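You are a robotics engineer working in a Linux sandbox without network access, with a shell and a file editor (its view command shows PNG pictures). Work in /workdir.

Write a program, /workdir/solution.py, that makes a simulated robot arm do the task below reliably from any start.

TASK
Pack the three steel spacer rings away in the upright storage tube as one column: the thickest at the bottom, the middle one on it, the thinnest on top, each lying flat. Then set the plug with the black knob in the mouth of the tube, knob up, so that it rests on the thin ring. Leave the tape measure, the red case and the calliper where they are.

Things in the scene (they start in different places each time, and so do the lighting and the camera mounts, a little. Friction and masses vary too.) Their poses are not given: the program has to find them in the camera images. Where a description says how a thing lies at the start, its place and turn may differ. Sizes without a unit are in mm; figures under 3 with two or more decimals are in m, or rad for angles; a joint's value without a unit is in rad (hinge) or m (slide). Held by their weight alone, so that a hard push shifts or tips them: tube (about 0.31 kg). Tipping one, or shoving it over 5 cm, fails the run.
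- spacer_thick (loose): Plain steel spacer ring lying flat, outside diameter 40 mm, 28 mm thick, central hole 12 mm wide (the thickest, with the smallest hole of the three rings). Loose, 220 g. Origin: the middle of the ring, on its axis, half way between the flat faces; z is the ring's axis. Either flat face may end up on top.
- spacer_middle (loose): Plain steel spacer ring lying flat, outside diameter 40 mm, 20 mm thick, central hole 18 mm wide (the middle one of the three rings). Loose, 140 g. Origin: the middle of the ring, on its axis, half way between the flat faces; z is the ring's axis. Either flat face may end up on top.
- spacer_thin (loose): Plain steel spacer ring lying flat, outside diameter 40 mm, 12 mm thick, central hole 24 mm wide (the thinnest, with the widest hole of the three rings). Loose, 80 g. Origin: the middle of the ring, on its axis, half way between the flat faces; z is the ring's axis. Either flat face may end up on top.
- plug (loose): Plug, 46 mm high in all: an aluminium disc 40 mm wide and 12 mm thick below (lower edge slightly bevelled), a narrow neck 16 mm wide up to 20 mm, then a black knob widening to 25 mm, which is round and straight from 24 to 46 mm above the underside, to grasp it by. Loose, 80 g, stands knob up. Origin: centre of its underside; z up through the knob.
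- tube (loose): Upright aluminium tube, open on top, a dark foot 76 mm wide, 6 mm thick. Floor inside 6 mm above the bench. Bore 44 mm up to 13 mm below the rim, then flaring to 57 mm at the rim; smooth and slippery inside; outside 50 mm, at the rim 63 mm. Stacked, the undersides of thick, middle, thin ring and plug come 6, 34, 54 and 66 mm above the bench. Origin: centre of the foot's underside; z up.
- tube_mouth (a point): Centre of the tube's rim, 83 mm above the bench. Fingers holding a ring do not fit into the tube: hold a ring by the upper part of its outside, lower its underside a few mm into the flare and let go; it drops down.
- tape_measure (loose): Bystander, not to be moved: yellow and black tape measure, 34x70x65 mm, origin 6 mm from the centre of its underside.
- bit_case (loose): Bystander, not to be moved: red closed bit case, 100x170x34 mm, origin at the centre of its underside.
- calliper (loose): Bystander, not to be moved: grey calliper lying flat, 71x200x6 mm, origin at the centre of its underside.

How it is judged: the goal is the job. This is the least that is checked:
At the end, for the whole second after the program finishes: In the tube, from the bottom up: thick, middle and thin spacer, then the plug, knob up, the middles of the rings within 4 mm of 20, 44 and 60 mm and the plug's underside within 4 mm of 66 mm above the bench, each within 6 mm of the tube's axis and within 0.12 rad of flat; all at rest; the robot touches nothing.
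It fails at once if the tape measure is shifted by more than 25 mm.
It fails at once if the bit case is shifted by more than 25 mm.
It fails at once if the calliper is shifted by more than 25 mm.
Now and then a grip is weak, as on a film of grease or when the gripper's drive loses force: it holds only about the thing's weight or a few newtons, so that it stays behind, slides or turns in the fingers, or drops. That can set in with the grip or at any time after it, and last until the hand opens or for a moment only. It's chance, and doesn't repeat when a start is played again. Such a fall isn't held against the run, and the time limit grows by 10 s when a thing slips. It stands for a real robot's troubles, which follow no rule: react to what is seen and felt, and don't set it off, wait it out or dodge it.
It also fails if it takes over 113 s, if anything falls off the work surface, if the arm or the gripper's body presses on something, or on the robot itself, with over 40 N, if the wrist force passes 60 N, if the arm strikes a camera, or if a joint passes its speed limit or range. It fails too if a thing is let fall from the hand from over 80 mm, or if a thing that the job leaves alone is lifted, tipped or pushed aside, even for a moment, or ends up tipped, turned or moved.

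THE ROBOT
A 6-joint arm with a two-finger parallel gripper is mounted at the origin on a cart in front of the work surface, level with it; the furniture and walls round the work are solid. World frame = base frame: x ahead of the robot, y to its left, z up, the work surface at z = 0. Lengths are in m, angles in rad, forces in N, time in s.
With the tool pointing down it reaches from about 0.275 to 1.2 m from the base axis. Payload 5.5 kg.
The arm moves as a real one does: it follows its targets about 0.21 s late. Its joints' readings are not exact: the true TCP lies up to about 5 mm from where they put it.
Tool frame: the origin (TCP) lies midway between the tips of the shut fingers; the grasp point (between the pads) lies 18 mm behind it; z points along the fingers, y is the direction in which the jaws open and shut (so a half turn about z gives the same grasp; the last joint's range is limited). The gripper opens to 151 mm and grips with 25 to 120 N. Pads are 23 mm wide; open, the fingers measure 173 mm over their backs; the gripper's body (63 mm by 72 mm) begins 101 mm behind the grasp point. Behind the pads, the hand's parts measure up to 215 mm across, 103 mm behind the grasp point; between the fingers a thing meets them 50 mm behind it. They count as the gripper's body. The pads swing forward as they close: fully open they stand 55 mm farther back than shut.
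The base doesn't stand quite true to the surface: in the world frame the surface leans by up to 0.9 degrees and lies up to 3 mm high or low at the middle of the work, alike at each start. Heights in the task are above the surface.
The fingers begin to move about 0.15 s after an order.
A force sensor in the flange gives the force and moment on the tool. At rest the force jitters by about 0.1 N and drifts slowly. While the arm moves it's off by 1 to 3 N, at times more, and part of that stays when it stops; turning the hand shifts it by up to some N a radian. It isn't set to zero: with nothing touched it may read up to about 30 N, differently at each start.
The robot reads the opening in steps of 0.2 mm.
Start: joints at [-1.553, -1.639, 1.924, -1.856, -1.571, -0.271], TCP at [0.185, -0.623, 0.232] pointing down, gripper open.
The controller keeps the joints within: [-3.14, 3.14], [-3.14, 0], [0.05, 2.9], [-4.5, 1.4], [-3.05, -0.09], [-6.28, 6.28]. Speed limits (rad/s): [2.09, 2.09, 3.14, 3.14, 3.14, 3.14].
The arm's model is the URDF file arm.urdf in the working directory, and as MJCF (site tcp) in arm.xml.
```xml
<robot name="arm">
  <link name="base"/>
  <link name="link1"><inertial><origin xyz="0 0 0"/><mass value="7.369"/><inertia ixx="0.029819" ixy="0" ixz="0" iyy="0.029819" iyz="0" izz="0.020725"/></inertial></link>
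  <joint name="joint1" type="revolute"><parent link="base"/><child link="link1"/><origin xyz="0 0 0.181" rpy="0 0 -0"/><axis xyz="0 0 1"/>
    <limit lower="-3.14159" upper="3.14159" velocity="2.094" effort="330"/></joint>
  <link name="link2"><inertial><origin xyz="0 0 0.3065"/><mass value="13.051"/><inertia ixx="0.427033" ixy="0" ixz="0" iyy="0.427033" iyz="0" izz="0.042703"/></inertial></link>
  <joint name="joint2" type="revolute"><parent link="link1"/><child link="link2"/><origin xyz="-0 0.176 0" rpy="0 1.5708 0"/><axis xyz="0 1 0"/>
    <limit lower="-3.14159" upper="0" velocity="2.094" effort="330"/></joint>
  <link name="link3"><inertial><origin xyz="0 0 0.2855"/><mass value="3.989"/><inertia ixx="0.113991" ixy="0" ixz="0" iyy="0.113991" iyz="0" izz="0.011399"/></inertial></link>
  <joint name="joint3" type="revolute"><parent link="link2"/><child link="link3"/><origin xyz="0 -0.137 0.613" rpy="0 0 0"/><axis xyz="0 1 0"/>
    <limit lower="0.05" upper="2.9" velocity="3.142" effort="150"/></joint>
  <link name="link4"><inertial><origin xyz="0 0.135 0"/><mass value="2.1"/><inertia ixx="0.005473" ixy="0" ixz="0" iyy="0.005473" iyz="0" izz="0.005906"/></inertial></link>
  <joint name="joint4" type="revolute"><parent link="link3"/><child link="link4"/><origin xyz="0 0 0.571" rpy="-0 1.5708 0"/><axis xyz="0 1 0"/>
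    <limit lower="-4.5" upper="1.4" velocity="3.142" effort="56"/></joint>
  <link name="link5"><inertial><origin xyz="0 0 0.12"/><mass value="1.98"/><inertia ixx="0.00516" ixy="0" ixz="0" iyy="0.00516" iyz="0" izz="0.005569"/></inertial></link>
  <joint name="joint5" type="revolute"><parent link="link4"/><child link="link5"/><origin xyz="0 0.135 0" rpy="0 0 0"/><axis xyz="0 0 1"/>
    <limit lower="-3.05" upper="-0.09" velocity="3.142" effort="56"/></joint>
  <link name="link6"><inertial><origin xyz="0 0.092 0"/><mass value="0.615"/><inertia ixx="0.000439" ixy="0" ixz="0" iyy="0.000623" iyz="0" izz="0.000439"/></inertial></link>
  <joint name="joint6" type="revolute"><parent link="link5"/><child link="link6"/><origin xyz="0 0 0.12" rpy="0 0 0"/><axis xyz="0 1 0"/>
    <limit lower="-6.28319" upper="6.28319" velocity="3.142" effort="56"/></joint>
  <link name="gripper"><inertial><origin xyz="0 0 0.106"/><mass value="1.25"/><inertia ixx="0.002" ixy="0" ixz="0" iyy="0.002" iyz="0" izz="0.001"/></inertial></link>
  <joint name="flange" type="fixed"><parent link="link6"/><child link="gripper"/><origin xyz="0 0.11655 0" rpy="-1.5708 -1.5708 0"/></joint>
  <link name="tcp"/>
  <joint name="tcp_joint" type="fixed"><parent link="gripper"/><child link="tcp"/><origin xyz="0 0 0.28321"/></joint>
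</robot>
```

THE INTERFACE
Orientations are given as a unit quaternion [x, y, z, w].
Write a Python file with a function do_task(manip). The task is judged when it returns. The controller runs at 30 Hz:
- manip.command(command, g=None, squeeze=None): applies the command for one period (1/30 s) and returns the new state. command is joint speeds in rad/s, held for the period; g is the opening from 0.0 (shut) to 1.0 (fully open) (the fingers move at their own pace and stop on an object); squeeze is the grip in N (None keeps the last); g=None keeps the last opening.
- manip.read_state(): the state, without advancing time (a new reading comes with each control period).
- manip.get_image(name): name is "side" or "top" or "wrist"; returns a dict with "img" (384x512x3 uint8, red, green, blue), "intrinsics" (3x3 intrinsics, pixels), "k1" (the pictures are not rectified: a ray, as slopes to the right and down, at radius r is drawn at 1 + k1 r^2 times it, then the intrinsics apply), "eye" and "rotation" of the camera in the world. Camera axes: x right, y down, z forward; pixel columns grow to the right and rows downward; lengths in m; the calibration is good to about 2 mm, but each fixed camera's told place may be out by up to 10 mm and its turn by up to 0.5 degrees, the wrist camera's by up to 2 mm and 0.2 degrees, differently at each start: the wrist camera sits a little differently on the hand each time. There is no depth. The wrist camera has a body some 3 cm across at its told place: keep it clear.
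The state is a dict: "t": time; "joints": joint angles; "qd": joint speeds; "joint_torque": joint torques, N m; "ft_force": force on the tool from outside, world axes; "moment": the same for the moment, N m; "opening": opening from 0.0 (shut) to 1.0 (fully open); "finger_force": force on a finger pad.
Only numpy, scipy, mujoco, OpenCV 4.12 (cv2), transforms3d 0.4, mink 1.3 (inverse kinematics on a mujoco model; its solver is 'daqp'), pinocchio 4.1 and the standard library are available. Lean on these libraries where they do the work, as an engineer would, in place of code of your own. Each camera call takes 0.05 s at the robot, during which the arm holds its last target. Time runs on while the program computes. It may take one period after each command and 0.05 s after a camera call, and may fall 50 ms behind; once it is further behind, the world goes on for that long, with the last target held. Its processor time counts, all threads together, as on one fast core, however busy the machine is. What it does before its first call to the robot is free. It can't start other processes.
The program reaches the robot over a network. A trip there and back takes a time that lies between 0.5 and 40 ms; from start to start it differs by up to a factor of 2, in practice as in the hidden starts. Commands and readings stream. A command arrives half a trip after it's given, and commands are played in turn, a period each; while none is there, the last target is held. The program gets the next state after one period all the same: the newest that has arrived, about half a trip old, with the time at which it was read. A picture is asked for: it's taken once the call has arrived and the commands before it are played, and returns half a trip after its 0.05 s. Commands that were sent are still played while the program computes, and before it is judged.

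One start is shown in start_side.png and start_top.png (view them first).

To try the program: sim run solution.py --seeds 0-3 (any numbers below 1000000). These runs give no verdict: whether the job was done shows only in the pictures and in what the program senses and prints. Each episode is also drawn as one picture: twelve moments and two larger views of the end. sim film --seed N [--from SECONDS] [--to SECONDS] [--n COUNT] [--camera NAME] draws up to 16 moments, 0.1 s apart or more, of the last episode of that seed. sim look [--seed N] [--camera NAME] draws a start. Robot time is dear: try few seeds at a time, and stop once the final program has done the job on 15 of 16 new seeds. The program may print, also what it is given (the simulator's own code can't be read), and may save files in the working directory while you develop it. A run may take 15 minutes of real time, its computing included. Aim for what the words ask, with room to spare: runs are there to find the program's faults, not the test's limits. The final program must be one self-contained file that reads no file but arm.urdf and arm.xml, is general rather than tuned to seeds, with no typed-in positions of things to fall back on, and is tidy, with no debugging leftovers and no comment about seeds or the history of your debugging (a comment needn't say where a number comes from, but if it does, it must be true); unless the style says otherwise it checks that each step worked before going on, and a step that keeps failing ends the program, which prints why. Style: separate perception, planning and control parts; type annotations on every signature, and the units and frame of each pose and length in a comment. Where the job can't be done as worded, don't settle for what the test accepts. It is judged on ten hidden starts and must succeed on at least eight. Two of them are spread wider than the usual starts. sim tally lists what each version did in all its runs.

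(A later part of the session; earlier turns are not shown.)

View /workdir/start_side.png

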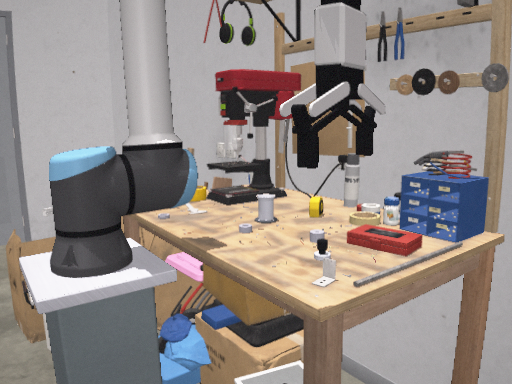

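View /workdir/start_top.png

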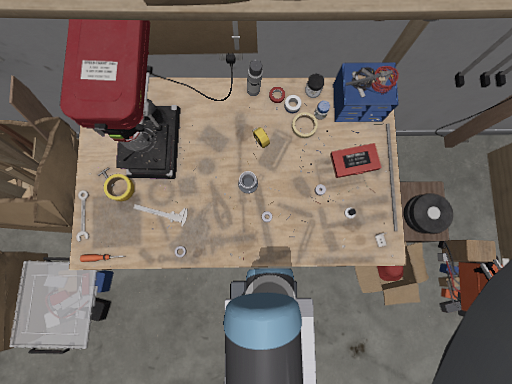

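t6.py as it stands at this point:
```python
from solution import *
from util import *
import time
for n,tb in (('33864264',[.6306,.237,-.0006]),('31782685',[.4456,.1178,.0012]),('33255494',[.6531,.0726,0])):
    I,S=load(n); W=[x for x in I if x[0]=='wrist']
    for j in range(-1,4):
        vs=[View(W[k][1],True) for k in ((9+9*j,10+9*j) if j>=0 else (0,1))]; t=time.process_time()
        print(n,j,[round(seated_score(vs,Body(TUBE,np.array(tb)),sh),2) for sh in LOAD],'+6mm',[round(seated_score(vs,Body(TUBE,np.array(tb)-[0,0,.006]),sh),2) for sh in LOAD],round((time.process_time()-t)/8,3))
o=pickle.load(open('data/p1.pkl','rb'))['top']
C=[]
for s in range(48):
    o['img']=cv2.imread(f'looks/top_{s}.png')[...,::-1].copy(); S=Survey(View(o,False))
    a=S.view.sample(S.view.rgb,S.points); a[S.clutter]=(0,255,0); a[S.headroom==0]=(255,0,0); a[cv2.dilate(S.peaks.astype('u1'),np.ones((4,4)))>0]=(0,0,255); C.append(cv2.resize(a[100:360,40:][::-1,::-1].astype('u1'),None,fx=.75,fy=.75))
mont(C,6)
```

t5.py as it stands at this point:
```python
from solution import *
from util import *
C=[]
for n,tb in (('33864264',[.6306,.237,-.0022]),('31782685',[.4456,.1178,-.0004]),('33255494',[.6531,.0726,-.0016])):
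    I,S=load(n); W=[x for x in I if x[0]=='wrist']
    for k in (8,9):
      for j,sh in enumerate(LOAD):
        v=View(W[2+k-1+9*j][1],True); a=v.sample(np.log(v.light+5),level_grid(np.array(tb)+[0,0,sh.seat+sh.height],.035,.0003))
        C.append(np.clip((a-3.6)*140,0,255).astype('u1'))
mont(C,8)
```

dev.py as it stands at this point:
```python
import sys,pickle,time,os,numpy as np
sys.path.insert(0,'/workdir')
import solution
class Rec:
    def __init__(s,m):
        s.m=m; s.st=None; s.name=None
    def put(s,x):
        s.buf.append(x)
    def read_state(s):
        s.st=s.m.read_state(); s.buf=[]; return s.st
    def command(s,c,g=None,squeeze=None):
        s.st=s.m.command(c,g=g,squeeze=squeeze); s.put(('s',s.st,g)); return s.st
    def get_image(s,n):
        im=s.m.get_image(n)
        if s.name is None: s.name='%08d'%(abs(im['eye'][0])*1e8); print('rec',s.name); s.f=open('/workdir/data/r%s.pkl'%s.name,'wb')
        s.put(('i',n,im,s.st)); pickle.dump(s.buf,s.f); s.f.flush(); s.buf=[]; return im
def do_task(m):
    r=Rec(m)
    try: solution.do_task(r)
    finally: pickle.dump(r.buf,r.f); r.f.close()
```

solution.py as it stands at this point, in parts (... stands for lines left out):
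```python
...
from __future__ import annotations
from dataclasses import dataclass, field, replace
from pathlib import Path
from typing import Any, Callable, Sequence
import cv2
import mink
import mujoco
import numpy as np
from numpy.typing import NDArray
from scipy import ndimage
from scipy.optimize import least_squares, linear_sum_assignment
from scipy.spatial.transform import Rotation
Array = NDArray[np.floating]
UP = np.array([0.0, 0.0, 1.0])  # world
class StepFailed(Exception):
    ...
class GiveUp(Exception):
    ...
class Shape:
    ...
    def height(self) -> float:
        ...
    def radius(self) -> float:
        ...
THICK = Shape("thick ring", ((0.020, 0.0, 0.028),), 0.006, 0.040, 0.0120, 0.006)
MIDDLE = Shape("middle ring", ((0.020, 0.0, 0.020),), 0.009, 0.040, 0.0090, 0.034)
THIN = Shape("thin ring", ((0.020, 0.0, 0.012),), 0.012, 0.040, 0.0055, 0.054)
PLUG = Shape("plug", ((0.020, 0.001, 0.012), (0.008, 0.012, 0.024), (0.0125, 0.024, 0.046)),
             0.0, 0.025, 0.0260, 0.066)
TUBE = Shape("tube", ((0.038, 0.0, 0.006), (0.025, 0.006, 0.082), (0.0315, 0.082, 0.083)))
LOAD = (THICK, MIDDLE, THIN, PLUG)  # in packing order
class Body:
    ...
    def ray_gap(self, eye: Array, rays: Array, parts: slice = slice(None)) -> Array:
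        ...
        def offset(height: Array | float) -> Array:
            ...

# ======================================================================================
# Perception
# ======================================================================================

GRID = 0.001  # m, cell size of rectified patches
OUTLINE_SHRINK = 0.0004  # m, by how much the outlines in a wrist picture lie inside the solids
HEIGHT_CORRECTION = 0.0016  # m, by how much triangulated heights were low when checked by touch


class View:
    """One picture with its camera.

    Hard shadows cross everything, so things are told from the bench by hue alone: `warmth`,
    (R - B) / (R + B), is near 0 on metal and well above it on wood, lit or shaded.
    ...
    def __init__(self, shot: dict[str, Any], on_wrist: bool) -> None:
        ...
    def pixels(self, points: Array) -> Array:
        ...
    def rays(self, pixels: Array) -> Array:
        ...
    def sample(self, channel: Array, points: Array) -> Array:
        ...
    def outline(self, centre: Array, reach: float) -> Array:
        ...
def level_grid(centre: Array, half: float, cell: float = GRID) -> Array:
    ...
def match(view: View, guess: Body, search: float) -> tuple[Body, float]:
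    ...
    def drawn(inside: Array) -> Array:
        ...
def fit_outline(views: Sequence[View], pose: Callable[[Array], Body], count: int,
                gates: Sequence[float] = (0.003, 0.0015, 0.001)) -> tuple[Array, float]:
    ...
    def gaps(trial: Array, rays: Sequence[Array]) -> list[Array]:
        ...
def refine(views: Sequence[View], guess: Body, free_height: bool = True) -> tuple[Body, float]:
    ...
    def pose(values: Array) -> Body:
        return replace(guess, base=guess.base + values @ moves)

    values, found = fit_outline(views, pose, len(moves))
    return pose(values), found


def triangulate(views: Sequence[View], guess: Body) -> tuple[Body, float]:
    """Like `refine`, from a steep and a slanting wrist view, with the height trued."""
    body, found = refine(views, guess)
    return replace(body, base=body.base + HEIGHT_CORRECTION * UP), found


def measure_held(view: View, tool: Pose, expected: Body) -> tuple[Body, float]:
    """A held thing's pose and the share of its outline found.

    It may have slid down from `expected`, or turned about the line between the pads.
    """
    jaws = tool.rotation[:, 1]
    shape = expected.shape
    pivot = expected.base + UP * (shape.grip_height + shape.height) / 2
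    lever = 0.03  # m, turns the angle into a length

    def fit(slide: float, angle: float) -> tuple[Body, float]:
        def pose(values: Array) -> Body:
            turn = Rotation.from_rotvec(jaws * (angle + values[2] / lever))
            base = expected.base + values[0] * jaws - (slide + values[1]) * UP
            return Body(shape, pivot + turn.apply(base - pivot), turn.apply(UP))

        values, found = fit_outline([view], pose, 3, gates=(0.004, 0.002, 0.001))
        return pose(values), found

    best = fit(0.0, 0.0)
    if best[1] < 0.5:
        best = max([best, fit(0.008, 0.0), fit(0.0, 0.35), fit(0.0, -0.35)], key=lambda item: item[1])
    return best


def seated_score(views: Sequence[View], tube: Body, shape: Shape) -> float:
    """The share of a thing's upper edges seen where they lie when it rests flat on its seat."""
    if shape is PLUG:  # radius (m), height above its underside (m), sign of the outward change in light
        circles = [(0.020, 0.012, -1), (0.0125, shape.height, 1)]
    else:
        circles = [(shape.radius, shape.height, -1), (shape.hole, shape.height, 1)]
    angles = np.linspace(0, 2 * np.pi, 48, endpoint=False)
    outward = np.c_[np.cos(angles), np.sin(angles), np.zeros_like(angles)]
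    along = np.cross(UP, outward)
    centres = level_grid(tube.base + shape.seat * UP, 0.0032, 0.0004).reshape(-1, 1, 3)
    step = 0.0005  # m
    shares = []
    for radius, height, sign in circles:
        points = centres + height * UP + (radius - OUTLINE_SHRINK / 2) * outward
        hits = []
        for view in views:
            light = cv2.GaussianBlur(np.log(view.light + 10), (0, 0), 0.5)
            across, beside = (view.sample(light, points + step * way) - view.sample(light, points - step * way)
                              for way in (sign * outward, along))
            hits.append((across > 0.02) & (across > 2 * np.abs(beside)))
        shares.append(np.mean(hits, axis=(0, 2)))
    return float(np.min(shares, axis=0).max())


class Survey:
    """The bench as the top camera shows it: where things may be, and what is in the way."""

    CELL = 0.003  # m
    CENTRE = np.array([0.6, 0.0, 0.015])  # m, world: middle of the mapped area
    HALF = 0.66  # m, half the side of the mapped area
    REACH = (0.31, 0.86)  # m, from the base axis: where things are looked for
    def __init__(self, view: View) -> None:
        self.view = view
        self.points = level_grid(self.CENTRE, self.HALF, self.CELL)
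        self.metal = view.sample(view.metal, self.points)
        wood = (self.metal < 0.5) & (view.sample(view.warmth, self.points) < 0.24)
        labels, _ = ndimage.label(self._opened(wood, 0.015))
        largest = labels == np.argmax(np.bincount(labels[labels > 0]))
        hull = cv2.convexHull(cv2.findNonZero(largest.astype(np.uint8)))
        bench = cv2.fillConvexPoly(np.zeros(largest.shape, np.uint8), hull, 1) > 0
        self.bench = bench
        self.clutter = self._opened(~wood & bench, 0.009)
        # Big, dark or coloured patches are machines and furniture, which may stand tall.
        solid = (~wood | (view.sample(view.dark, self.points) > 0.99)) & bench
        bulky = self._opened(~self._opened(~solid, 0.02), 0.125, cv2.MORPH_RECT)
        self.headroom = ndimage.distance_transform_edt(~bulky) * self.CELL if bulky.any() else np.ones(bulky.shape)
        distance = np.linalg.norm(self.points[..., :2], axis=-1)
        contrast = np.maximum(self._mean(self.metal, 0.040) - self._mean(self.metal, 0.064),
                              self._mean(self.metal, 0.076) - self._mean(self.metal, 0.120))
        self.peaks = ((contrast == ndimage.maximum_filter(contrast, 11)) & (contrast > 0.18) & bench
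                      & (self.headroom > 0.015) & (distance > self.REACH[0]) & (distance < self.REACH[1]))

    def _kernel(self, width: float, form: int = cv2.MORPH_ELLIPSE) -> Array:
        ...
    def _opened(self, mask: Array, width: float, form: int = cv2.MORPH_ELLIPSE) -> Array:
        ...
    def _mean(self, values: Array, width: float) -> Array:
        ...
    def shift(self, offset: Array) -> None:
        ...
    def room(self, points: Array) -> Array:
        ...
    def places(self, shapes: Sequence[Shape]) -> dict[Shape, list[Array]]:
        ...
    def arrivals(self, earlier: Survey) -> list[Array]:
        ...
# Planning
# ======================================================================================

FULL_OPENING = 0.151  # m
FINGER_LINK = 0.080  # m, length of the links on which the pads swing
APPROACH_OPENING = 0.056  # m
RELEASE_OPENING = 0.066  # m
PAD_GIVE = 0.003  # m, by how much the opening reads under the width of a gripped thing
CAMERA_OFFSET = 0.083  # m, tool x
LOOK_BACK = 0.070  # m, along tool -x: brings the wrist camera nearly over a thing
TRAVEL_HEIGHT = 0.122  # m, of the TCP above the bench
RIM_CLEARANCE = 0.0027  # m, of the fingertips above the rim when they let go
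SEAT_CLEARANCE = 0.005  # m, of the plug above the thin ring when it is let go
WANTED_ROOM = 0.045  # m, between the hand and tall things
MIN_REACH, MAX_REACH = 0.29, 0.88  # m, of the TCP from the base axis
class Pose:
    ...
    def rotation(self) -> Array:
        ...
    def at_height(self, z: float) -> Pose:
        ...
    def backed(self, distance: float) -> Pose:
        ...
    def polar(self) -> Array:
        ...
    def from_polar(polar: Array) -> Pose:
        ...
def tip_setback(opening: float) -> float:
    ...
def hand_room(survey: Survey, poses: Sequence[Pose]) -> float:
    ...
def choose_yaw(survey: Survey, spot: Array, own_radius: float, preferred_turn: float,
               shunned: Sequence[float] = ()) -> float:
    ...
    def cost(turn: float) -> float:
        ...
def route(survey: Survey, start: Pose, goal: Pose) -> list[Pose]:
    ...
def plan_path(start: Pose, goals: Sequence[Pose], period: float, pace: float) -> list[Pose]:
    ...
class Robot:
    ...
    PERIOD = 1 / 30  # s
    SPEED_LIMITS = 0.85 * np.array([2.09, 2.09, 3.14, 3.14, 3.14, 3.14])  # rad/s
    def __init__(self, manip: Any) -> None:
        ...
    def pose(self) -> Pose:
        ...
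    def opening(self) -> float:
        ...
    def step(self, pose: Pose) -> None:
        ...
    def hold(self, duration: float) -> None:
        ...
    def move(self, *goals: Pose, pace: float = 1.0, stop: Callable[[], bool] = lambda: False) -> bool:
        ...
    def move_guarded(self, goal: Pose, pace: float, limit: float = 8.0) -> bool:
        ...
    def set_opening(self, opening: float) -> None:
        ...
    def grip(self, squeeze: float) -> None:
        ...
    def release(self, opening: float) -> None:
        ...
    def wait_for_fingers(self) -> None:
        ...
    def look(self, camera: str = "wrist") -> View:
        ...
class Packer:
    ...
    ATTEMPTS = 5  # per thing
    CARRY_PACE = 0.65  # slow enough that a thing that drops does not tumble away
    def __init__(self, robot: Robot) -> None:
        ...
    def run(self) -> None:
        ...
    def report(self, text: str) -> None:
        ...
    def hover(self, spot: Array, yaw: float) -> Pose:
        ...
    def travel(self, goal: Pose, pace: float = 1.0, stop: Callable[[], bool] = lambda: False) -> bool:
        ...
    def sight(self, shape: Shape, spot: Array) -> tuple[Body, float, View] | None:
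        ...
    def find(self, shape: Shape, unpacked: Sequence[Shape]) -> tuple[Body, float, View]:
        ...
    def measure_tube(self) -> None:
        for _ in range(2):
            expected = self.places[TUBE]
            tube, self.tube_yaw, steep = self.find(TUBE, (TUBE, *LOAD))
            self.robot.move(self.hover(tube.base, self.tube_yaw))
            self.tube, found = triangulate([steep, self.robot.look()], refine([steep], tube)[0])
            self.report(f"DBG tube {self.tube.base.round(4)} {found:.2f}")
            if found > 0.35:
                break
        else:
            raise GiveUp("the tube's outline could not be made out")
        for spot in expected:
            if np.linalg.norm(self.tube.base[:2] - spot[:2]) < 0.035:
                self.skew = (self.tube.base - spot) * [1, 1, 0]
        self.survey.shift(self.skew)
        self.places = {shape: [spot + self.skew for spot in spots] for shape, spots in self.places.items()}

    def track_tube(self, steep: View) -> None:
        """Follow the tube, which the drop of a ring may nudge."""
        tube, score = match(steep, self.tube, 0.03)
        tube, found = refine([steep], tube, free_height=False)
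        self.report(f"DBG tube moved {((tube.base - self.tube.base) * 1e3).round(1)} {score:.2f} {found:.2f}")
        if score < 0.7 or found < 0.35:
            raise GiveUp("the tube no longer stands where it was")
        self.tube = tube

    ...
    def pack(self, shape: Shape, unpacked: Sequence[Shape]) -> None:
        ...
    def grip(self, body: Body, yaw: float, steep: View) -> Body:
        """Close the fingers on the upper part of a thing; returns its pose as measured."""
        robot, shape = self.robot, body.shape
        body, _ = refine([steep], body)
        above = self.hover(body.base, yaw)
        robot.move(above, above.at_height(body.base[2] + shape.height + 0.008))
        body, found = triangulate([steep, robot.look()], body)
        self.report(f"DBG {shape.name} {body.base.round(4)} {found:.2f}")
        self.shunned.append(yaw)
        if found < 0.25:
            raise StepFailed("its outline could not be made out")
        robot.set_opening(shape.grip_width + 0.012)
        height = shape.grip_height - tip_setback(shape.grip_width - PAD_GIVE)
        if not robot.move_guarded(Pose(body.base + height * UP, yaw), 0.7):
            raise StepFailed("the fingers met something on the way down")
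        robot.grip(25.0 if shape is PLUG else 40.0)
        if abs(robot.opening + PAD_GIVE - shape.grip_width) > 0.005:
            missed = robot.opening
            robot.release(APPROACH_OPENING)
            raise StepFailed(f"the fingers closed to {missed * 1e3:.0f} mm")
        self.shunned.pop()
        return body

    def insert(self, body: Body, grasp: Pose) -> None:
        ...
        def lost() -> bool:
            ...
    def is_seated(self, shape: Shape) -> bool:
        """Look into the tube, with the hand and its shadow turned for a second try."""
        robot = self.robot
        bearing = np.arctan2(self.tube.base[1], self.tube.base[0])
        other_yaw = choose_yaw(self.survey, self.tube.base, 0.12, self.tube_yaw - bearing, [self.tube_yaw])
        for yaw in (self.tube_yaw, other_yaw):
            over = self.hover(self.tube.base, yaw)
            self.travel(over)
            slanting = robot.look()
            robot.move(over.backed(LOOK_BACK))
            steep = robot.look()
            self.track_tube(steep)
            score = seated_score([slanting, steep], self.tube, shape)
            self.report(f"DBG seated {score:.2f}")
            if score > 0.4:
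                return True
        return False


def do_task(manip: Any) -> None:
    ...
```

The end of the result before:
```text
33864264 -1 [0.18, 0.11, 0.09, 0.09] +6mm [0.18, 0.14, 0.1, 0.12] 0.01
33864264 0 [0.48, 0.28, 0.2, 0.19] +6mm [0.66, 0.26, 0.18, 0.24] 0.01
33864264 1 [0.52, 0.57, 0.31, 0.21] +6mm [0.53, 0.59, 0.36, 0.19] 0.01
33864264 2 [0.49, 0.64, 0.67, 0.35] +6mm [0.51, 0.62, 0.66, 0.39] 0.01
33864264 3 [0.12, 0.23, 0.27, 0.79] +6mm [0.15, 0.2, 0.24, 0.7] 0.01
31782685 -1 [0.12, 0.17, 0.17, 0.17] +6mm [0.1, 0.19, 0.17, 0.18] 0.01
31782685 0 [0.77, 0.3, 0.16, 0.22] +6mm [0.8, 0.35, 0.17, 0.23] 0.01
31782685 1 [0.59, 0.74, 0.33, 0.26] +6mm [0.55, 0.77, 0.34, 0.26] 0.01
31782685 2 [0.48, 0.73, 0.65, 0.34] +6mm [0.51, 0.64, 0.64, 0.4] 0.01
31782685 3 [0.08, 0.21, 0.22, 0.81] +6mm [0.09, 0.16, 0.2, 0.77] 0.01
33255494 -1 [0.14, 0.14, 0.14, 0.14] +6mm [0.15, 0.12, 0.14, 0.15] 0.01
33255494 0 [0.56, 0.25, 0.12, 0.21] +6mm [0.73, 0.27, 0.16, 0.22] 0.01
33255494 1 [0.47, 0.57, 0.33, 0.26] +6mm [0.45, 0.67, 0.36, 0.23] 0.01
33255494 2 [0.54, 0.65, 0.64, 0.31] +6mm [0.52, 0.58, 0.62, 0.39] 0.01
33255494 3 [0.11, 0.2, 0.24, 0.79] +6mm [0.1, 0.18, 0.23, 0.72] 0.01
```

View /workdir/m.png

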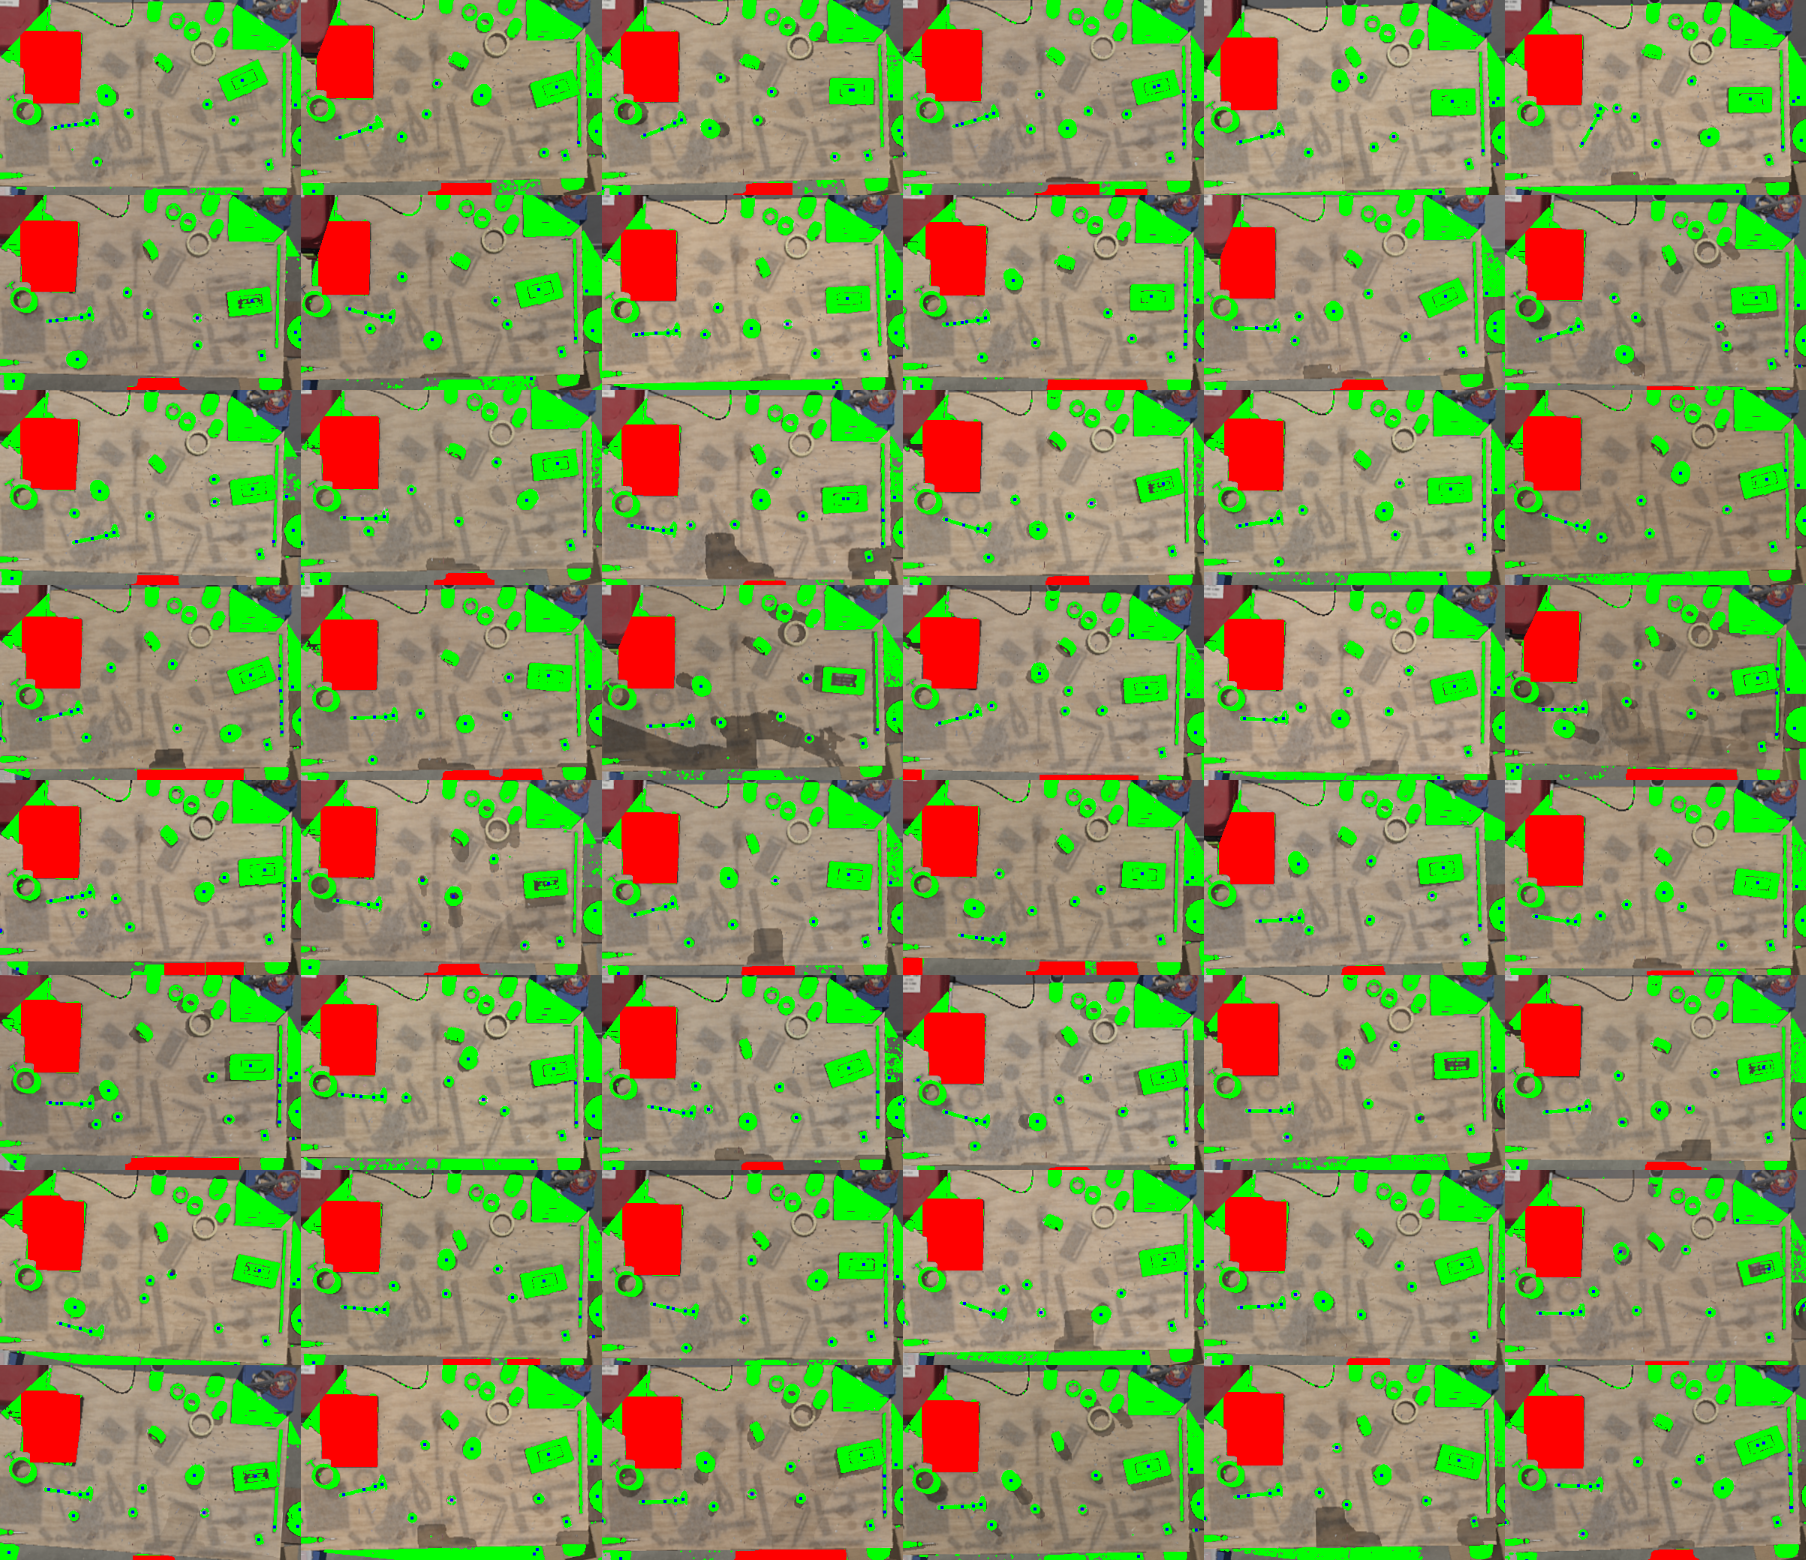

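```bash
cd /workdir; python - <<'E'
s=open('solution.py').read()
a=s.index("def triangulate"); b=s.index("def measure_held"); s=s[:a]+s[b:]
s=s.replace("triangulate([steep","refine([steep")
s=s.replace("HEIGHT_CORRECTION = 0.0016  # m, by how much triangulated heights were low when checked by touch\n","")
s=s.replace("PAD_GIVE = ","TOUCH_OFFSET = 0.0016  # m, by how much the fingertips touch things above their triangulated height\nPAD_GIVE = ",1)
s=s.replace("height = shape.grip_height - tip_setback(shape.grip_width - PAD_GIVE)","height = shape.grip_height + TOUCH_OFFSET - tip_setback(shape.grip_width - PAD_GIVE)")
a=s.index("        labels, _ = ndimage.label"); b=s.index("        self.headroom =")
s=s[:a]+'''        labels, _ = ndimage.label(self._opened(wood & (view.sample(view.warmth, self.points) > 0.075), 0.045))
        largest = labels == np.argmax(np.bincount(labels[labels > 0]))
        left, top, width, height = cv2.boundingRect(largest.astype(np.uint8))
        distance = np.linalg.norm(self.points[..., :2], axis=-1)
        bench = np.zeros_like(largest)
        bench[top:top + height, left:left + width] = True
        bench &= self.points[..., 0] > 0.29
        self.bench = bench
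        self.clutter = self._opened(~wood & bench, 0.009)
        # Big, dark or coloured patches are machines and furniture, which may stand tall.
        solid = (~wood | (view.sample(view.dark, self.points) > 0.99)) & bench & (distance > 0.55)
        bulky = self._opened(~self._opened(~solid, 0.02), 0.135, cv2.MORPH_RECT)
'''+s[b:]
s=s.replace("""        distance = np.linalg.norm(self.points[..., :2], axis=-1)
        contrast""","        contrast")
a=s.index("def seated_score"); b=s.index("class Survey")
s=s[:a]+'''def find_in_bore(view: View, tube: Body, shape: Shape) -> tuple[Array, float]:
    """Look for a thing's upper edges at the level where they lie when it rests on its seat.

    Returns its apparent offset (m, world x and y) from the tube's axis and the share of the edges seen.
    """
    if shape is PLUG:  # radius (m), height above its underside (m), sign of the outward change in light
        circles = [(0.020, 0.012, -1), (0.0125, shape.height, 1)]
    else:
        circles = [(shape.radius, shape.height, -1), (shape.hole, shape.height, 1)]
    angles = np.linspace(0, 2 * np.pi, 64, endpoint=False)
    outward = np.c_[np.cos(angles), np.sin(angles), np.zeros_like(angles)]
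    offsets = level_grid(np.zeros(3), 0.0039, 0.0003).reshape(-1, 1, 3)
    light = np.log(view.light + 10)

    def change(points: Array, way: Array) -> Array:
        return view.sample(light, points + 0.0004 * way) - view.sample(light, points - 0.0004 * way)

    shares = []
    for radius, height, sign in circles:
        points = tube.base + offsets + (shape.seat + height) * UP + (radius - 0.0001) * outward
        across, inner, outer = (change(points + shift * outward, sign * outward) for shift in (0, -0.001, 0.001))
        beside = np.abs(change(points, np.cross(UP, outward)))
        shares.append(np.mean(across > np.max([inner, outer, 2 * beside], axis=0).clip(min=0.02), axis=1))
    best = np.argmax(np.sum(shares, axis=0))
    return offsets[best, 0, :2], float(np.min(shares, axis=0)[best])


def check_seat(slanting: View, steep: View, tube: Body, shape: Shape) -> tuple[float, float]:
    """How far (m) a thing lies above its seat, by parallax, and the share of its edges seen."""
    (first, seen_first), (second, seen_second) = (find_in_bore(view, tube, shape) for view in (slanting, steep))
    sights = [tube.base + (shape.seat + shape.height) * UP - view.eye for view in (slanting, steep)]
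    parallax = sights[1][:2] / sights[1][2] - sights[0][:2] / sights[0][2]
    self_dbg.append((round(seen_first,2),round(seen_second,2)))
    return float((first - second) @ parallax / (parallax @ parallax)), (seen_first + seen_second) / 2
self_dbg=[]

'''+s[b:]
s=s.replace("""            score = seated_score([slanting, steep], self.tube, shape)
            self.report(f"DBG seated {score:.2f}")
            if score > 0.4:""","""            excess, seen = check_seat(slanting, steep, self.tube, shape)
            self.report(f"DBG seated {excess * 1e3:.1f} {seen:.2f} {self_dbg[-1]}")
            if seen > 0.36 and excess < 0.008:""")
open('solution.py','w').write(s)
t=open('t6.py').read()
t=t.replace("-.0006]","-.0022]").replace(".0012]","-.0004]").replace(".0726,0]",".0726,-.0016]")
a=t.index("        print(n,j"); b=t.index("o=pickle")
t=t[:a]+"        print(n,j,['%.1f %.2f %s'%(*np.multiply(check_seat(*vs,Body(TUBE,np.array(tb)),sh),[1e3,1]),self_dbg[-1]) for sh in LOAD])\n"+t[b:]
open('t6.py','w').write(t)
E
python t6.py
```

View /workdir/m.png

```text
33864264 -1 ['-5.5 0.12 (0.16, 0.09)', '-12.3 0.12 (0.12, 0.12)', '10.1 0.14 (0.14, 0.14)', '-17.4 0.09 (0.06, 0.12)']
33864264 0 ['-0.9 0.28 (0.16, 0.41)', '-3.9 0.16 (0.12, 0.2)', '-11.5 0.14 (0.12, 0.16)', '-0.2 0.19 (0.12, 0.25)']
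33864264 1 ['2.6 0.16 (0.11, 0.2)', '4.9 0.41 (0.34, 0.48)', '-7.5 0.11 (0.12, 0.09)', '-18.3 0.12 (0.12, 0.11)']
33864264 2 ['-0.4 0.13 (0.05, 0.22)', '-0.2 0.32 (0.22, 0.42)', '0.9 0.44 (0.41, 0.47)', '-0.4 0.18 (0.05, 0.31)']
33864264 3 ['23.7 0.09 (0.08, 0.11)', '21.9 0.14 (0.02, 0.27)', '13.6 0.22 (0.11, 0.33)', '-0.1 0.74 (0.56, 0.92)']
31782685 -1 ['19.2 0.09 (0.08, 0.11)', '-3.0 0.11 (0.11, 0.11)', '6.9 0.13 (0.14, 0.12)', '-7.5 0.16 (0.27, 0.06)']
31782685 0 ['-1.0 0.41 (0.34, 0.48)', '4.1 0.11 (0.03, 0.19)', '-2.2 0.10 (0.16, 0.05)', '-13.1 0.08 (0.06, 0.09)']
31782685 1 ['1.9 0.15 (0.05, 0.25)', '-2.5 0.53 (0.53, 0.53)', '8.6 0.20 (0.2, 0.19)', '-16.2 0.12 (0.11, 0.14)']
31782685 2 ['1.9 0.06 (0.12, 0.0)', '1.2 0.33 (0.27, 0.39)', '-2.1 0.48 (0.47, 0.48)', '-7.4 0.16 (0.03, 0.3)']
31782685 3 ['11.5 0.06 (0.06, 0.06)', '3.4 0.09 (0.11, 0.06)', '14.1 0.24 (0.16, 0.33)', '-1.5 0.73 (0.48, 0.97)']
33255494 -1 ['-3.4 0.12 (0.09, 0.16)', '-14.8 0.07 (0.05, 0.09)', '5.3 0.13 (0.2, 0.06)', '-5.6 0.09 (0.09, 0.08)']
33255494 0 ['-1.1 0.27 (0.09, 0.44)', '2.7 0.18 (0.17, 0.19)', '-9.9 0.08 (0.12, 0.03)', '-10.7 0.15 (0.14, 0.16)']
33255494 1 ['14.4 0.24 (0.19, 0.3)', '-1.0 0.29 (0.17, 0.41)', '-1.6 0.09 (0.02, 0.16)', '-20.0 0.15 (0.06, 0.23)']
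33255494 2 ['0.2 0.17 (0.16, 0.19)', '0.0 0.22 (0.11, 0.33)', '1.7 0.48 (0.44, 0.52)', '-6.4 0.17 (0.11, 0.23)']
33255494 3 ['7.8 0.13 (0.09, 0.17)', '10.0 0.09 (0.05, 0.14)', '14.7 0.26 (0.16, 0.36)', '-0.9 0.77 (0.59, 0.94)']
```

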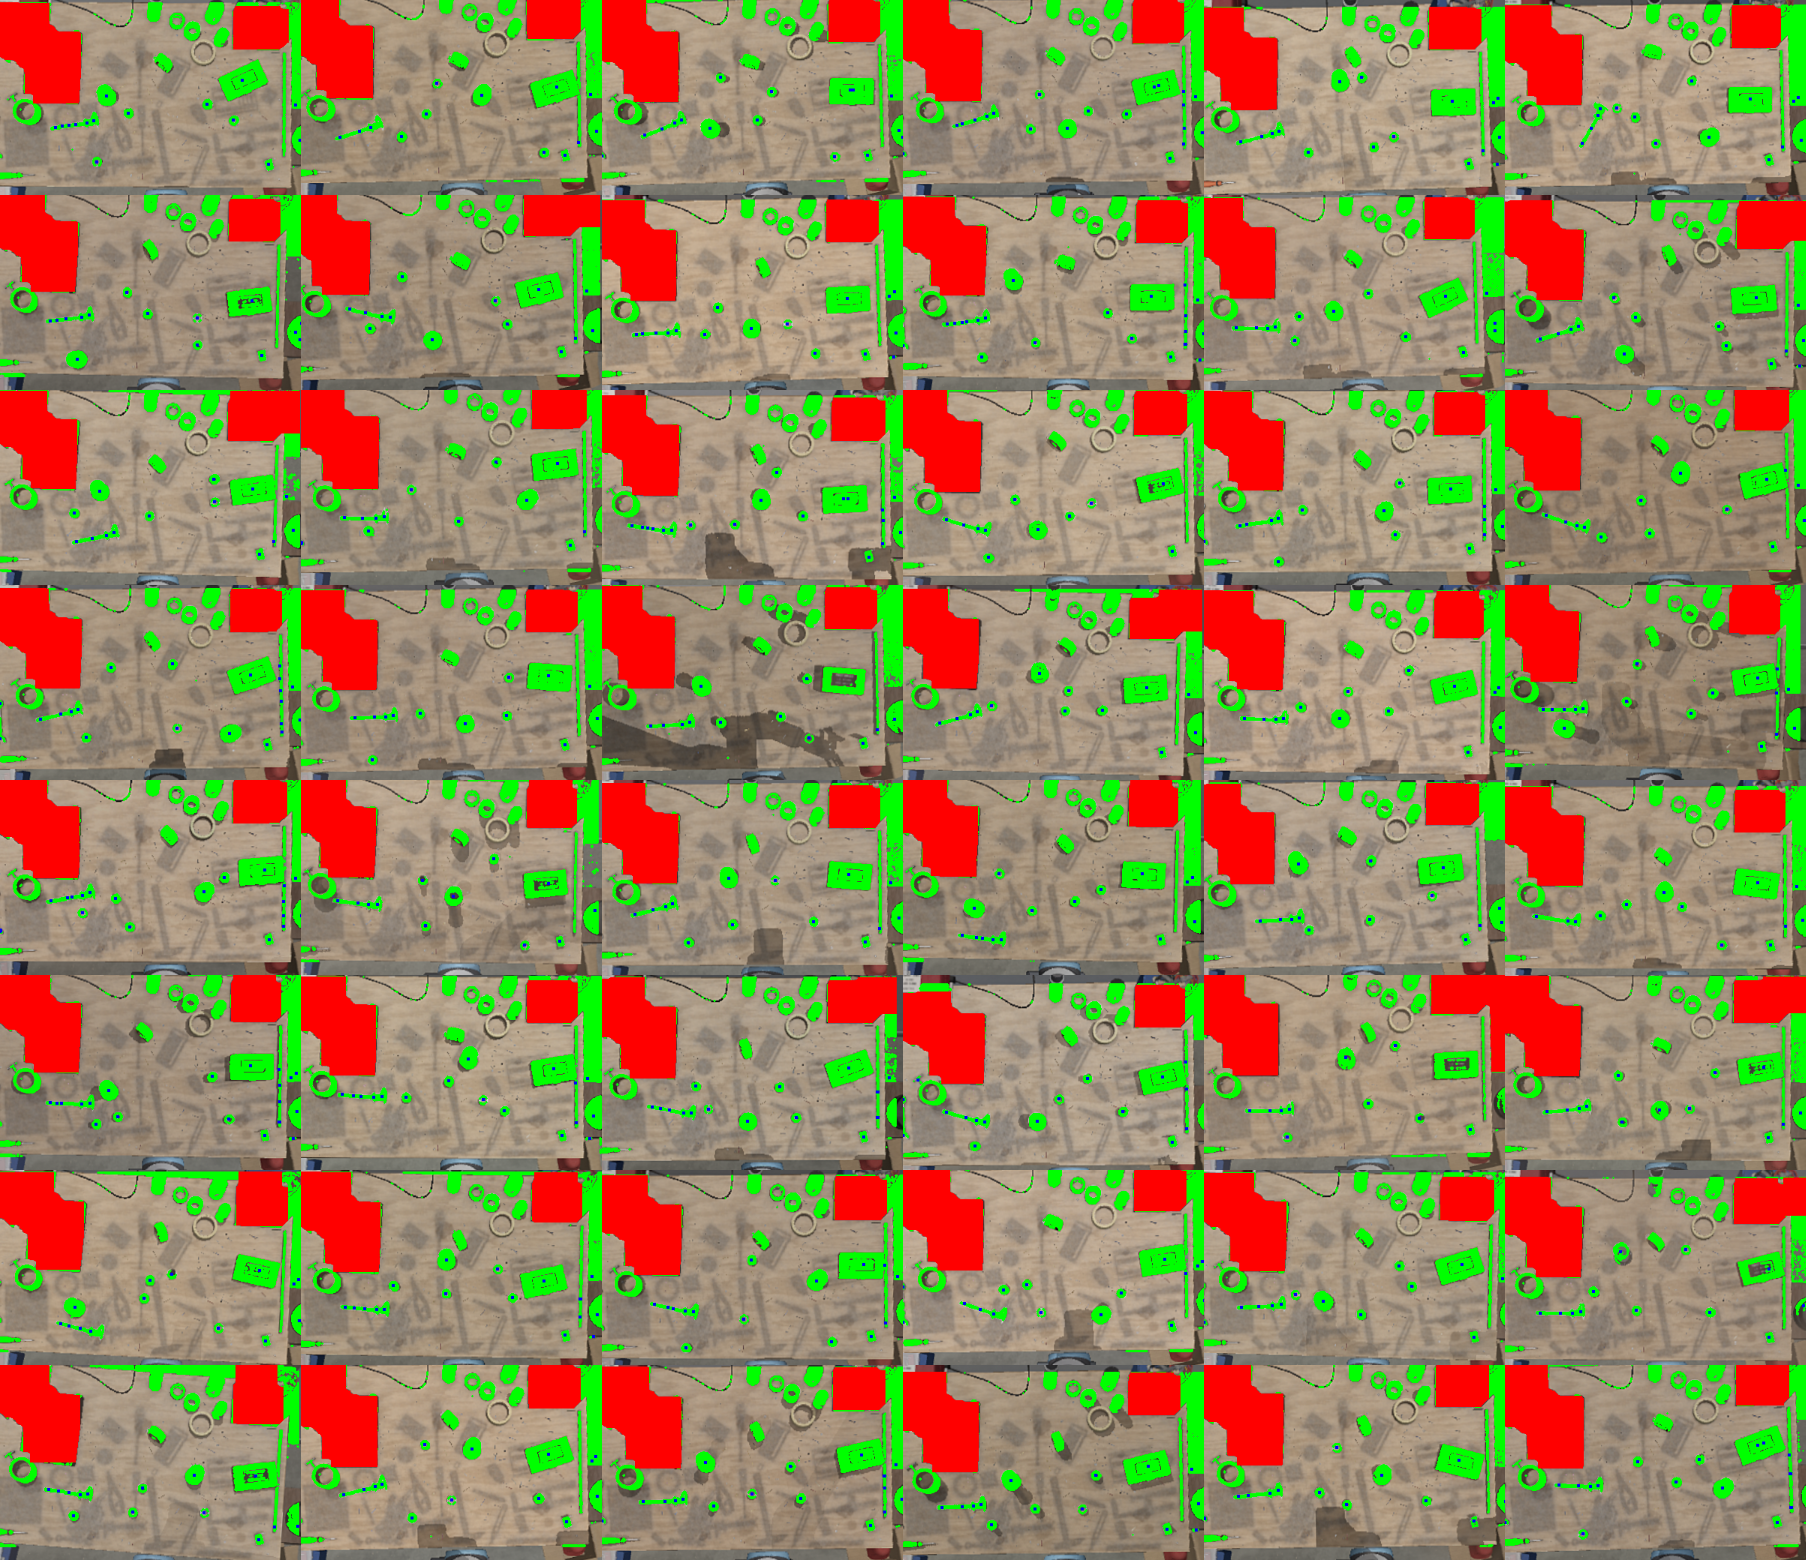

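```bash
cd /workdir; sed -i 's/if seen > 0.36 and excess < 0.008:/if seen > 0.1:/' solution.py
python - <<'E'
s=open('dev.py').read()
s=s.replace("def do_task(m):","""_cs=solution.check_seat; SEAT=[]
def cs(a,b,t,sh):
    SEAT.append((a.eye,b.eye,t.base,sh.name)); return _cs(a,b,t,sh)
solution.check_seat=cs
def do_task(m):""").replace("finally: pickle.dump(r.buf,r.f)","finally: pickle.dump(r.buf+[('c',SEAT)],r.f)")
open('dev.py','w').write(s)
E
sim run dev.py --seeds 20,23,25,41 2>&1 | cut -c1-150
```

```text
seed 20: ran (57.06 s, 0.52 s of it while the program computed)
  peaks (forces smoothed over 0.04 s; joint_speed as a share of its limit): {'wrist_N': 13.63, 'joint_speed': 0.65}
  printed:
    rec 34238733
    [  3.9 s] DBG tube yaw 0.36 score 0.95 []
    [  5.1 s] DBG tube [ 0.602   0.2363 -0.0013] 0.82
    [  6.8 s] DBG thick ring yaw 0.34 score 0.97 [0.96 0.86 0.65 0.63]
    [  8.4 s] DBG thick ring [ 0.4553  0.1616 -0.002 ] 0.76
    [ 12.1 s] DBG tube moved [ 0.1 -0.2  0. ] 0.97 0.87
    [ 12.1 s] DBG held [-0.4 -1.   1. ] tilt 0.02 0.64 ff 40.9
    [ 14.3 s] DBG release 0.0376 40.9 0.2
    [ 16.9 s] DBG tube moved [-1.  -0.6  0. ] 0.97 0.88
    [ 16.9 s] DBG seated -3.0 0.37 (0.27, 0.47)
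    [ 16.9 s] thick ring is in place
    [ 18.8 s] DBG middle ring yaw -1.17 score 0.95 [0.85 0.96 0.81 0.69]
    [ 20.5 s] DBG middle ring [ 6.271e-01 -1.938e-01 -4.000e-04] 0.86
    [ 25.0 s] DBG tube moved [-0.   0.1  0. ] 0.97 0.88
    [ 25.0 s] DBG held [-0.5 -1.   1. ] tilt 0.03 0.67 ff 40.9
    [ 27.2 s] DBG release 0.0360 45.1 0.3
    [ 29.8 s] DBG tube moved [-0.1 -0.   0. ] 0.97 0.88
    [ 29.8 s] DBG seated -2.5 0.25 (0.2, 0.3)
    [ 29.8 s] middle ring is in place
    [ 31.8 s] DBG thin ring yaw -0.47 score 0.97 [0.67 0.81 0.97 0.44]
    [ 33.4 s] DBG thin ring [ 0.384  -0.1979 -0.0011] 0.73
    [ 38.5 s] DBG tube moved [-0.   0.1  0. ] 0.97 0.88
    [ 38.5 s] DBG held [-0.2 -1.   1.1] tilt 0.02 0.71 ff 40.8
    [ 40.7 s] DBG release 0.0368 40.8 0.4
    [ 43.2 s] DBG tube moved [ 0.1 -0.1  0. ] 0.97 0.88
    [ 43.2 s] DBG seated 1.8 0.42 (0.48, 0.36)
    [ 43.2 s] thin ring is in place
    [ 45.0 s] DBG plug yaw -0.17 score 0.96 [0.83 0.76 0.63 0.96]
    [ 46.5 s] DBG plug [ 4.756e-01 -8.380e-02  4.000e-04] 0.64
    [ 50.9 s] DBG tube moved [-0.1  0.1  0. ] 0.97 0.88
    [ 50.9 s] DBG held [-0.2 -0.9  1.5] tilt 0.01 0.56 ff 25.0
    [ 53.1 s] DBG release 0.0230 25.0 0.4
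    [ 55.7 s] DBG tube moved [ 0.1 -0.1  0. ] 0.97 0.88
    [ 55.7 s] DBG seated -0.7 0.77 (0.61, 0.92)
    [ 55.7 s] plug is in place
seed 23: ran (60.63 s, 0.62 s of it while the program computed)
  peaks (forces smoothed over 0.04 s; joint_speed as a share of its limit): {'wrist_N': 12.45, 'joint_speed': 0.61}
  printed:
    rec 31856900
    [  4.2 s] DBG tube yaw 0.75 score 0.96 []
    [  5.5 s] DBG tube [ 4.120e-01  3.905e-01 -2.000e-04] 0.82
    [  8.3 s] DBG thick ring yaw -0.35 score 0.96 [0.95 0.86 0.66 0.65]
    [  9.9 s] DBG thick ring [ 0.5718 -0.2091 -0.    ] 0.52
    [ 15.3 s] DBG tube moved [ 0.3 -0.2  0. ] 0.96 0.90
    [ 15.3 s] DBG held [-0.5 -0.7  1. ] tilt 0.02 0.64 ff 40.9
    [ 17.5 s] DBG release 0.0374 40.9 0.3
    [ 20.1 s] DBG tube moved [ 0.3 -0.1  0. ] 0.95 0.90
    [ 20.1 s] DBG seated -1.7 0.22 (0.05, 0.39)
    [ 20.1 s] thick ring is in place
    [ 21.8 s] DBG middle ring yaw 0.27 score 0.92 [0.82 0.92 0.79 0.66]
    [ 23.4 s] DBG middle ring [ 0.5288  0.1431 -0.0011] 0.58
    [ 27.6 s] DBG tube moved [-0.   0.1  0. ] 0.96 0.89
    [ 27.6 s] DBG held [-0.4 -0.7  1. ] tilt 0.02 0.68 ff 40.8
    [ 29.8 s] DBG release 0.0370 40.8 0.3
    [ 32.4 s] DBG tube moved [ 0.  -0.1  0. ] 0.96 0.88
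    [ 32.4 s] DBG seated 0.8 0.25 (0.06, 0.44)
    [ 32.4 s] middle ring is in place
    [ 34.4 s] DBG thin ring yaw 0.15 score 0.94 [0.67 0.81 0.95 0.57]
    [ 36.0 s] DBG thin ring [ 0.6839  0.1041 -0.0013] 0.47
    [ 41.0 s] DBG tube moved [-0.  0.  0.] 0.96 0.89
    [ 41.0 s] DBG held [-0.1 -0.8  0.9] tilt 0.01 0.73 ff 40.8
    [ 43.2 s] DBG release 0.0364 40.8 0.4
    [ 45.8 s] DBG tube moved [ 0. -0.  0.] 0.96 0.88
    [ 45.8 s] DBG seated -1.6 0.43 (0.44, 0.42)
    [ 45.8 s] thin ring is in place
    [ 47.9 s] DBG plug yaw -0.24 score 0.97 [0.84 0.78 0.65 0.98]
    [ 49.5 s] DBG plug [ 0.4891 -0.1249  0.    ] 0.56
    [ 54.6 s] DBG tube moved [-0.  0.  0.] 0.96 0.90
    [ 54.6 s] DBG held [ 0.4 -0.7  4.5] tilt 0.01 0.59 ff 29.1
    [ 56.7 s] DBG release 0.0226 29.1 0.4
    [ 59.2 s] DBG tube moved [ 0.1 -0.   0. ] 0.96 0.89
    [ 59.2 s] DBG seated -1.3 0.76 (0.59, 0.92)
    [ 59.2 s] plug is in place
seed 25: ran (54.61 s, 0.58 s of it while the program computed)
  peaks (forces smoothed over 0.04 s; joint_speed as a share of its limit): {'wrist_N': 13.5, 'joint_speed': 0.59}
  printed:
    rec 31644773
    [  3.0 s] DBG tube yaw 0.04 score 0.94 []
    [  4.3 s] DBG tube [ 0.5335  0.0245 -0.0012] 0.75
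    [  5.8 s] DBG thick ring yaw -0.19 score 0.96 [0.96 0.87 0.68 0.65]
    [  7.5 s] DBG thick ring [ 0.6905 -0.1374 -0.0008] 0.83
    [ 11.7 s] DBG tube moved [ 0.1 -0.3  0. ] 0.96 0.87
    [ 11.7 s] DBG held [-0.7 -2.3  1. ] tilt 0.03 0.64 ff 40.9
    [ 14.0 s] DBG release 0.0374 40.9 0.2
    [ 16.6 s] DBG tube moved [-2.9  3.1  0. ] 0.97 0.88
    [ 16.6 s] DBG seated -5.4 0.44 (0.39, 0.48)
    [ 16.6 s] thick ring is in place
    [ 18.1 s] DBG middle ring yaw 0.32 score 0.96 [0.85 0.96 0.84 0.68]
    [ 19.8 s] DBG middle ring [ 0.4109  0.137  -0.0018] 0.80
    [ 23.6 s] DBG tube moved [-0.  0.  0.] 0.97 0.87
    [ 23.6 s] DBG held [-0.4 -2.3  1.1] tilt 0.02 0.69 ff 40.8
    [ 25.8 s] DBG release 0.0372 40.8 0.3
    [ 28.5 s] DBG tube moved [ 0.  -0.1  0. ] 0.97 0.88
    [ 28.5 s] DBG seated -1.4 0.29 (0.31, 0.27)
    [ 28.5 s] middle ring is in place
    [ 30.3 s] DBG thin ring yaw -0.67 score 0.94 [0.71 0.81 0.93 0.48]
    [ 32.0 s] DBG thin ring [ 3.397e-01 -2.739e-01 -2.000e-04] 0.77
    [ 36.4 s] DBG tube moved [-0.   0.1  0. ] 0.97 0.87
    [ 36.4 s] DBG held [-0.1 -2.5  1.1] tilt 0.01 0.72 ff 40.8
    [ 38.7 s] DBG release 0.0366 40.8 0.3
    [ 41.3 s] DBG tube moved [ 0.  -0.1  0. ] 0.97 0.88
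    [ 41.3 s] DBG seated -2.4 0.41 (0.41, 0.42)
    [ 41.3 s] thin ring is in place
    [ 42.8 s] DBG plug yaw 0.25 score 0.97 [0.83 0.76 0.65 0.97]
    [ 44.3 s] DBG plug [ 0.5986  0.1526 -0.0012] 0.82
    [ 48.3 s] DBG tube moved [-0.  0.  0.] 0.97 0.88
    [ 48.3 s] DBG held [-0.3 -2.1  0.7] tilt 0.01 0.56 ff 24.9
    [ 50.5 s] DBG release 0.0230 24.9 0.3
    [ 53.1 s] DBG tube moved [ 0. -0.  0.] 0.97 0.88
    [ 53.1 s] DBG seated -2.1 0.80 (0.64, 0.95)
    [ 53.1 s] plug is in place
seed 41: ran (57.07 s, 0.48 s of it while the program computed)
  peaks (forces smoothed over 0.04 s; joint_speed as a share of its limit): {'wrist_N': 11.59, 'joint_speed': 0.5}
  printed:
    rec 31323541
    [  4.1 s] DBG tube yaw 0.26 score 0.96 []
    [  5.3 s] DBG tube [ 0.6918  0.1793 -0.001 ] 0.88
    [  7.2 s] DBG thick ring yaw 0.15 score 0.96 [0.96 0.87 0.67 0.59]
    [  8.8 s] DBG thick ring [ 0.5431  0.295  -0.0016] 0.73
    [ 12.8 s] DBG tube moved [ 0.2 -0.3  0. ] 0.97 0.88
    [ 12.8 s] DBG held [-0.5 -0.7  0.8] tilt 0.02 0.63 ff 40.9
    [ 15.1 s] DBG release 0.0374 40.9 0.3
    [ 17.7 s] DBG tube moved [0.1 1.1 0. ] 0.98 0.88
    [ 17.7 s] DBG seated 1.2 0.20 (0.11, 0.3)
    [ 17.7 s] thick ring is in place
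    [ 19.5 s] DBG middle ring yaw 0.25 score 0.95 [0.84 0.96 0.84 0.52]
    [ 21.1 s] DBG middle ring [ 0.4681  0.1204 -0.0017] 0.61
    [ 25.1 s] DBG tube moved [-0.   0.1  0. ] 0.98 0.88
    [ 25.1 s] DBG held [-0.3 -0.9  1. ] tilt 0.02 0.68 ff 40.8
    [ 27.4 s] DBG release 0.0370 40.8 0.2
    [ 30.0 s] DBG tube moved [-0.  -0.1  0. ] 0.98 0.88
    [ 30.0 s] DBG seated 3.2 0.34 (0.33, 0.36)
    [ 30.0 s] middle ring is in place
    [ 31.8 s] DBG thin ring yaw 0.06 score 0.95 [0.67 0.8  0.96 0.35]
    [ 33.4 s] DBG thin ring [ 0.7177 -0.0791 -0.0014] 0.45
    [ 37.6 s] DBG tube moved [-0.   0.1  0. ] 0.98 0.89
    [ 37.6 s] DBG held [-0.1 -0.9  0.6] tilt 0.01 0.72 ff 40.8
    [ 39.9 s] DBG release 0.0366 40.8 0.3
    [ 42.5 s] DBG tube moved [ 0.  -0.1  0. ] 0.98 0.88
    [ 42.5 s] DBG seated -0.3 0.36 (0.22, 0.5)
    [ 42.5 s] thin ring is in place
    [ 44.4 s] DBG plug yaw -0.37 score 0.97 [0.86 0.79 0.65 0.98]
    [ 46.0 s] DBG plug [ 0.4627 -0.1809  0.0008] 0.54
    [ 50.8 s] DBG tube moved [-0.   0.1  0. ] 0.98 0.88
    [ 50.8 s] DBG held [ 0.  -0.8  1.2] tilt 0.00 0.55 ff 25.0
    [ 53.0 s] DBG release 0.0230 25.0 0.3
    [ 55.7 s] DBG tube moved [ 0.  -0.1  0. ] 0.98 0.88
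    [ 55.7 s] DBG seated -0.5 0.77 (0.56, 0.97)
    [ 55.7 s] plug is in place
seed 20 drawn, picture: /workdir/pics/film_15_20.png
seed 23 drawn, picture: /workdir/pics/film_15_23.png
seed 25 drawn, picture: /workdir/pics/film_15_25.png
seed 41 drawn, picture: /workdir/pics/film_15_41.png
4 run
```

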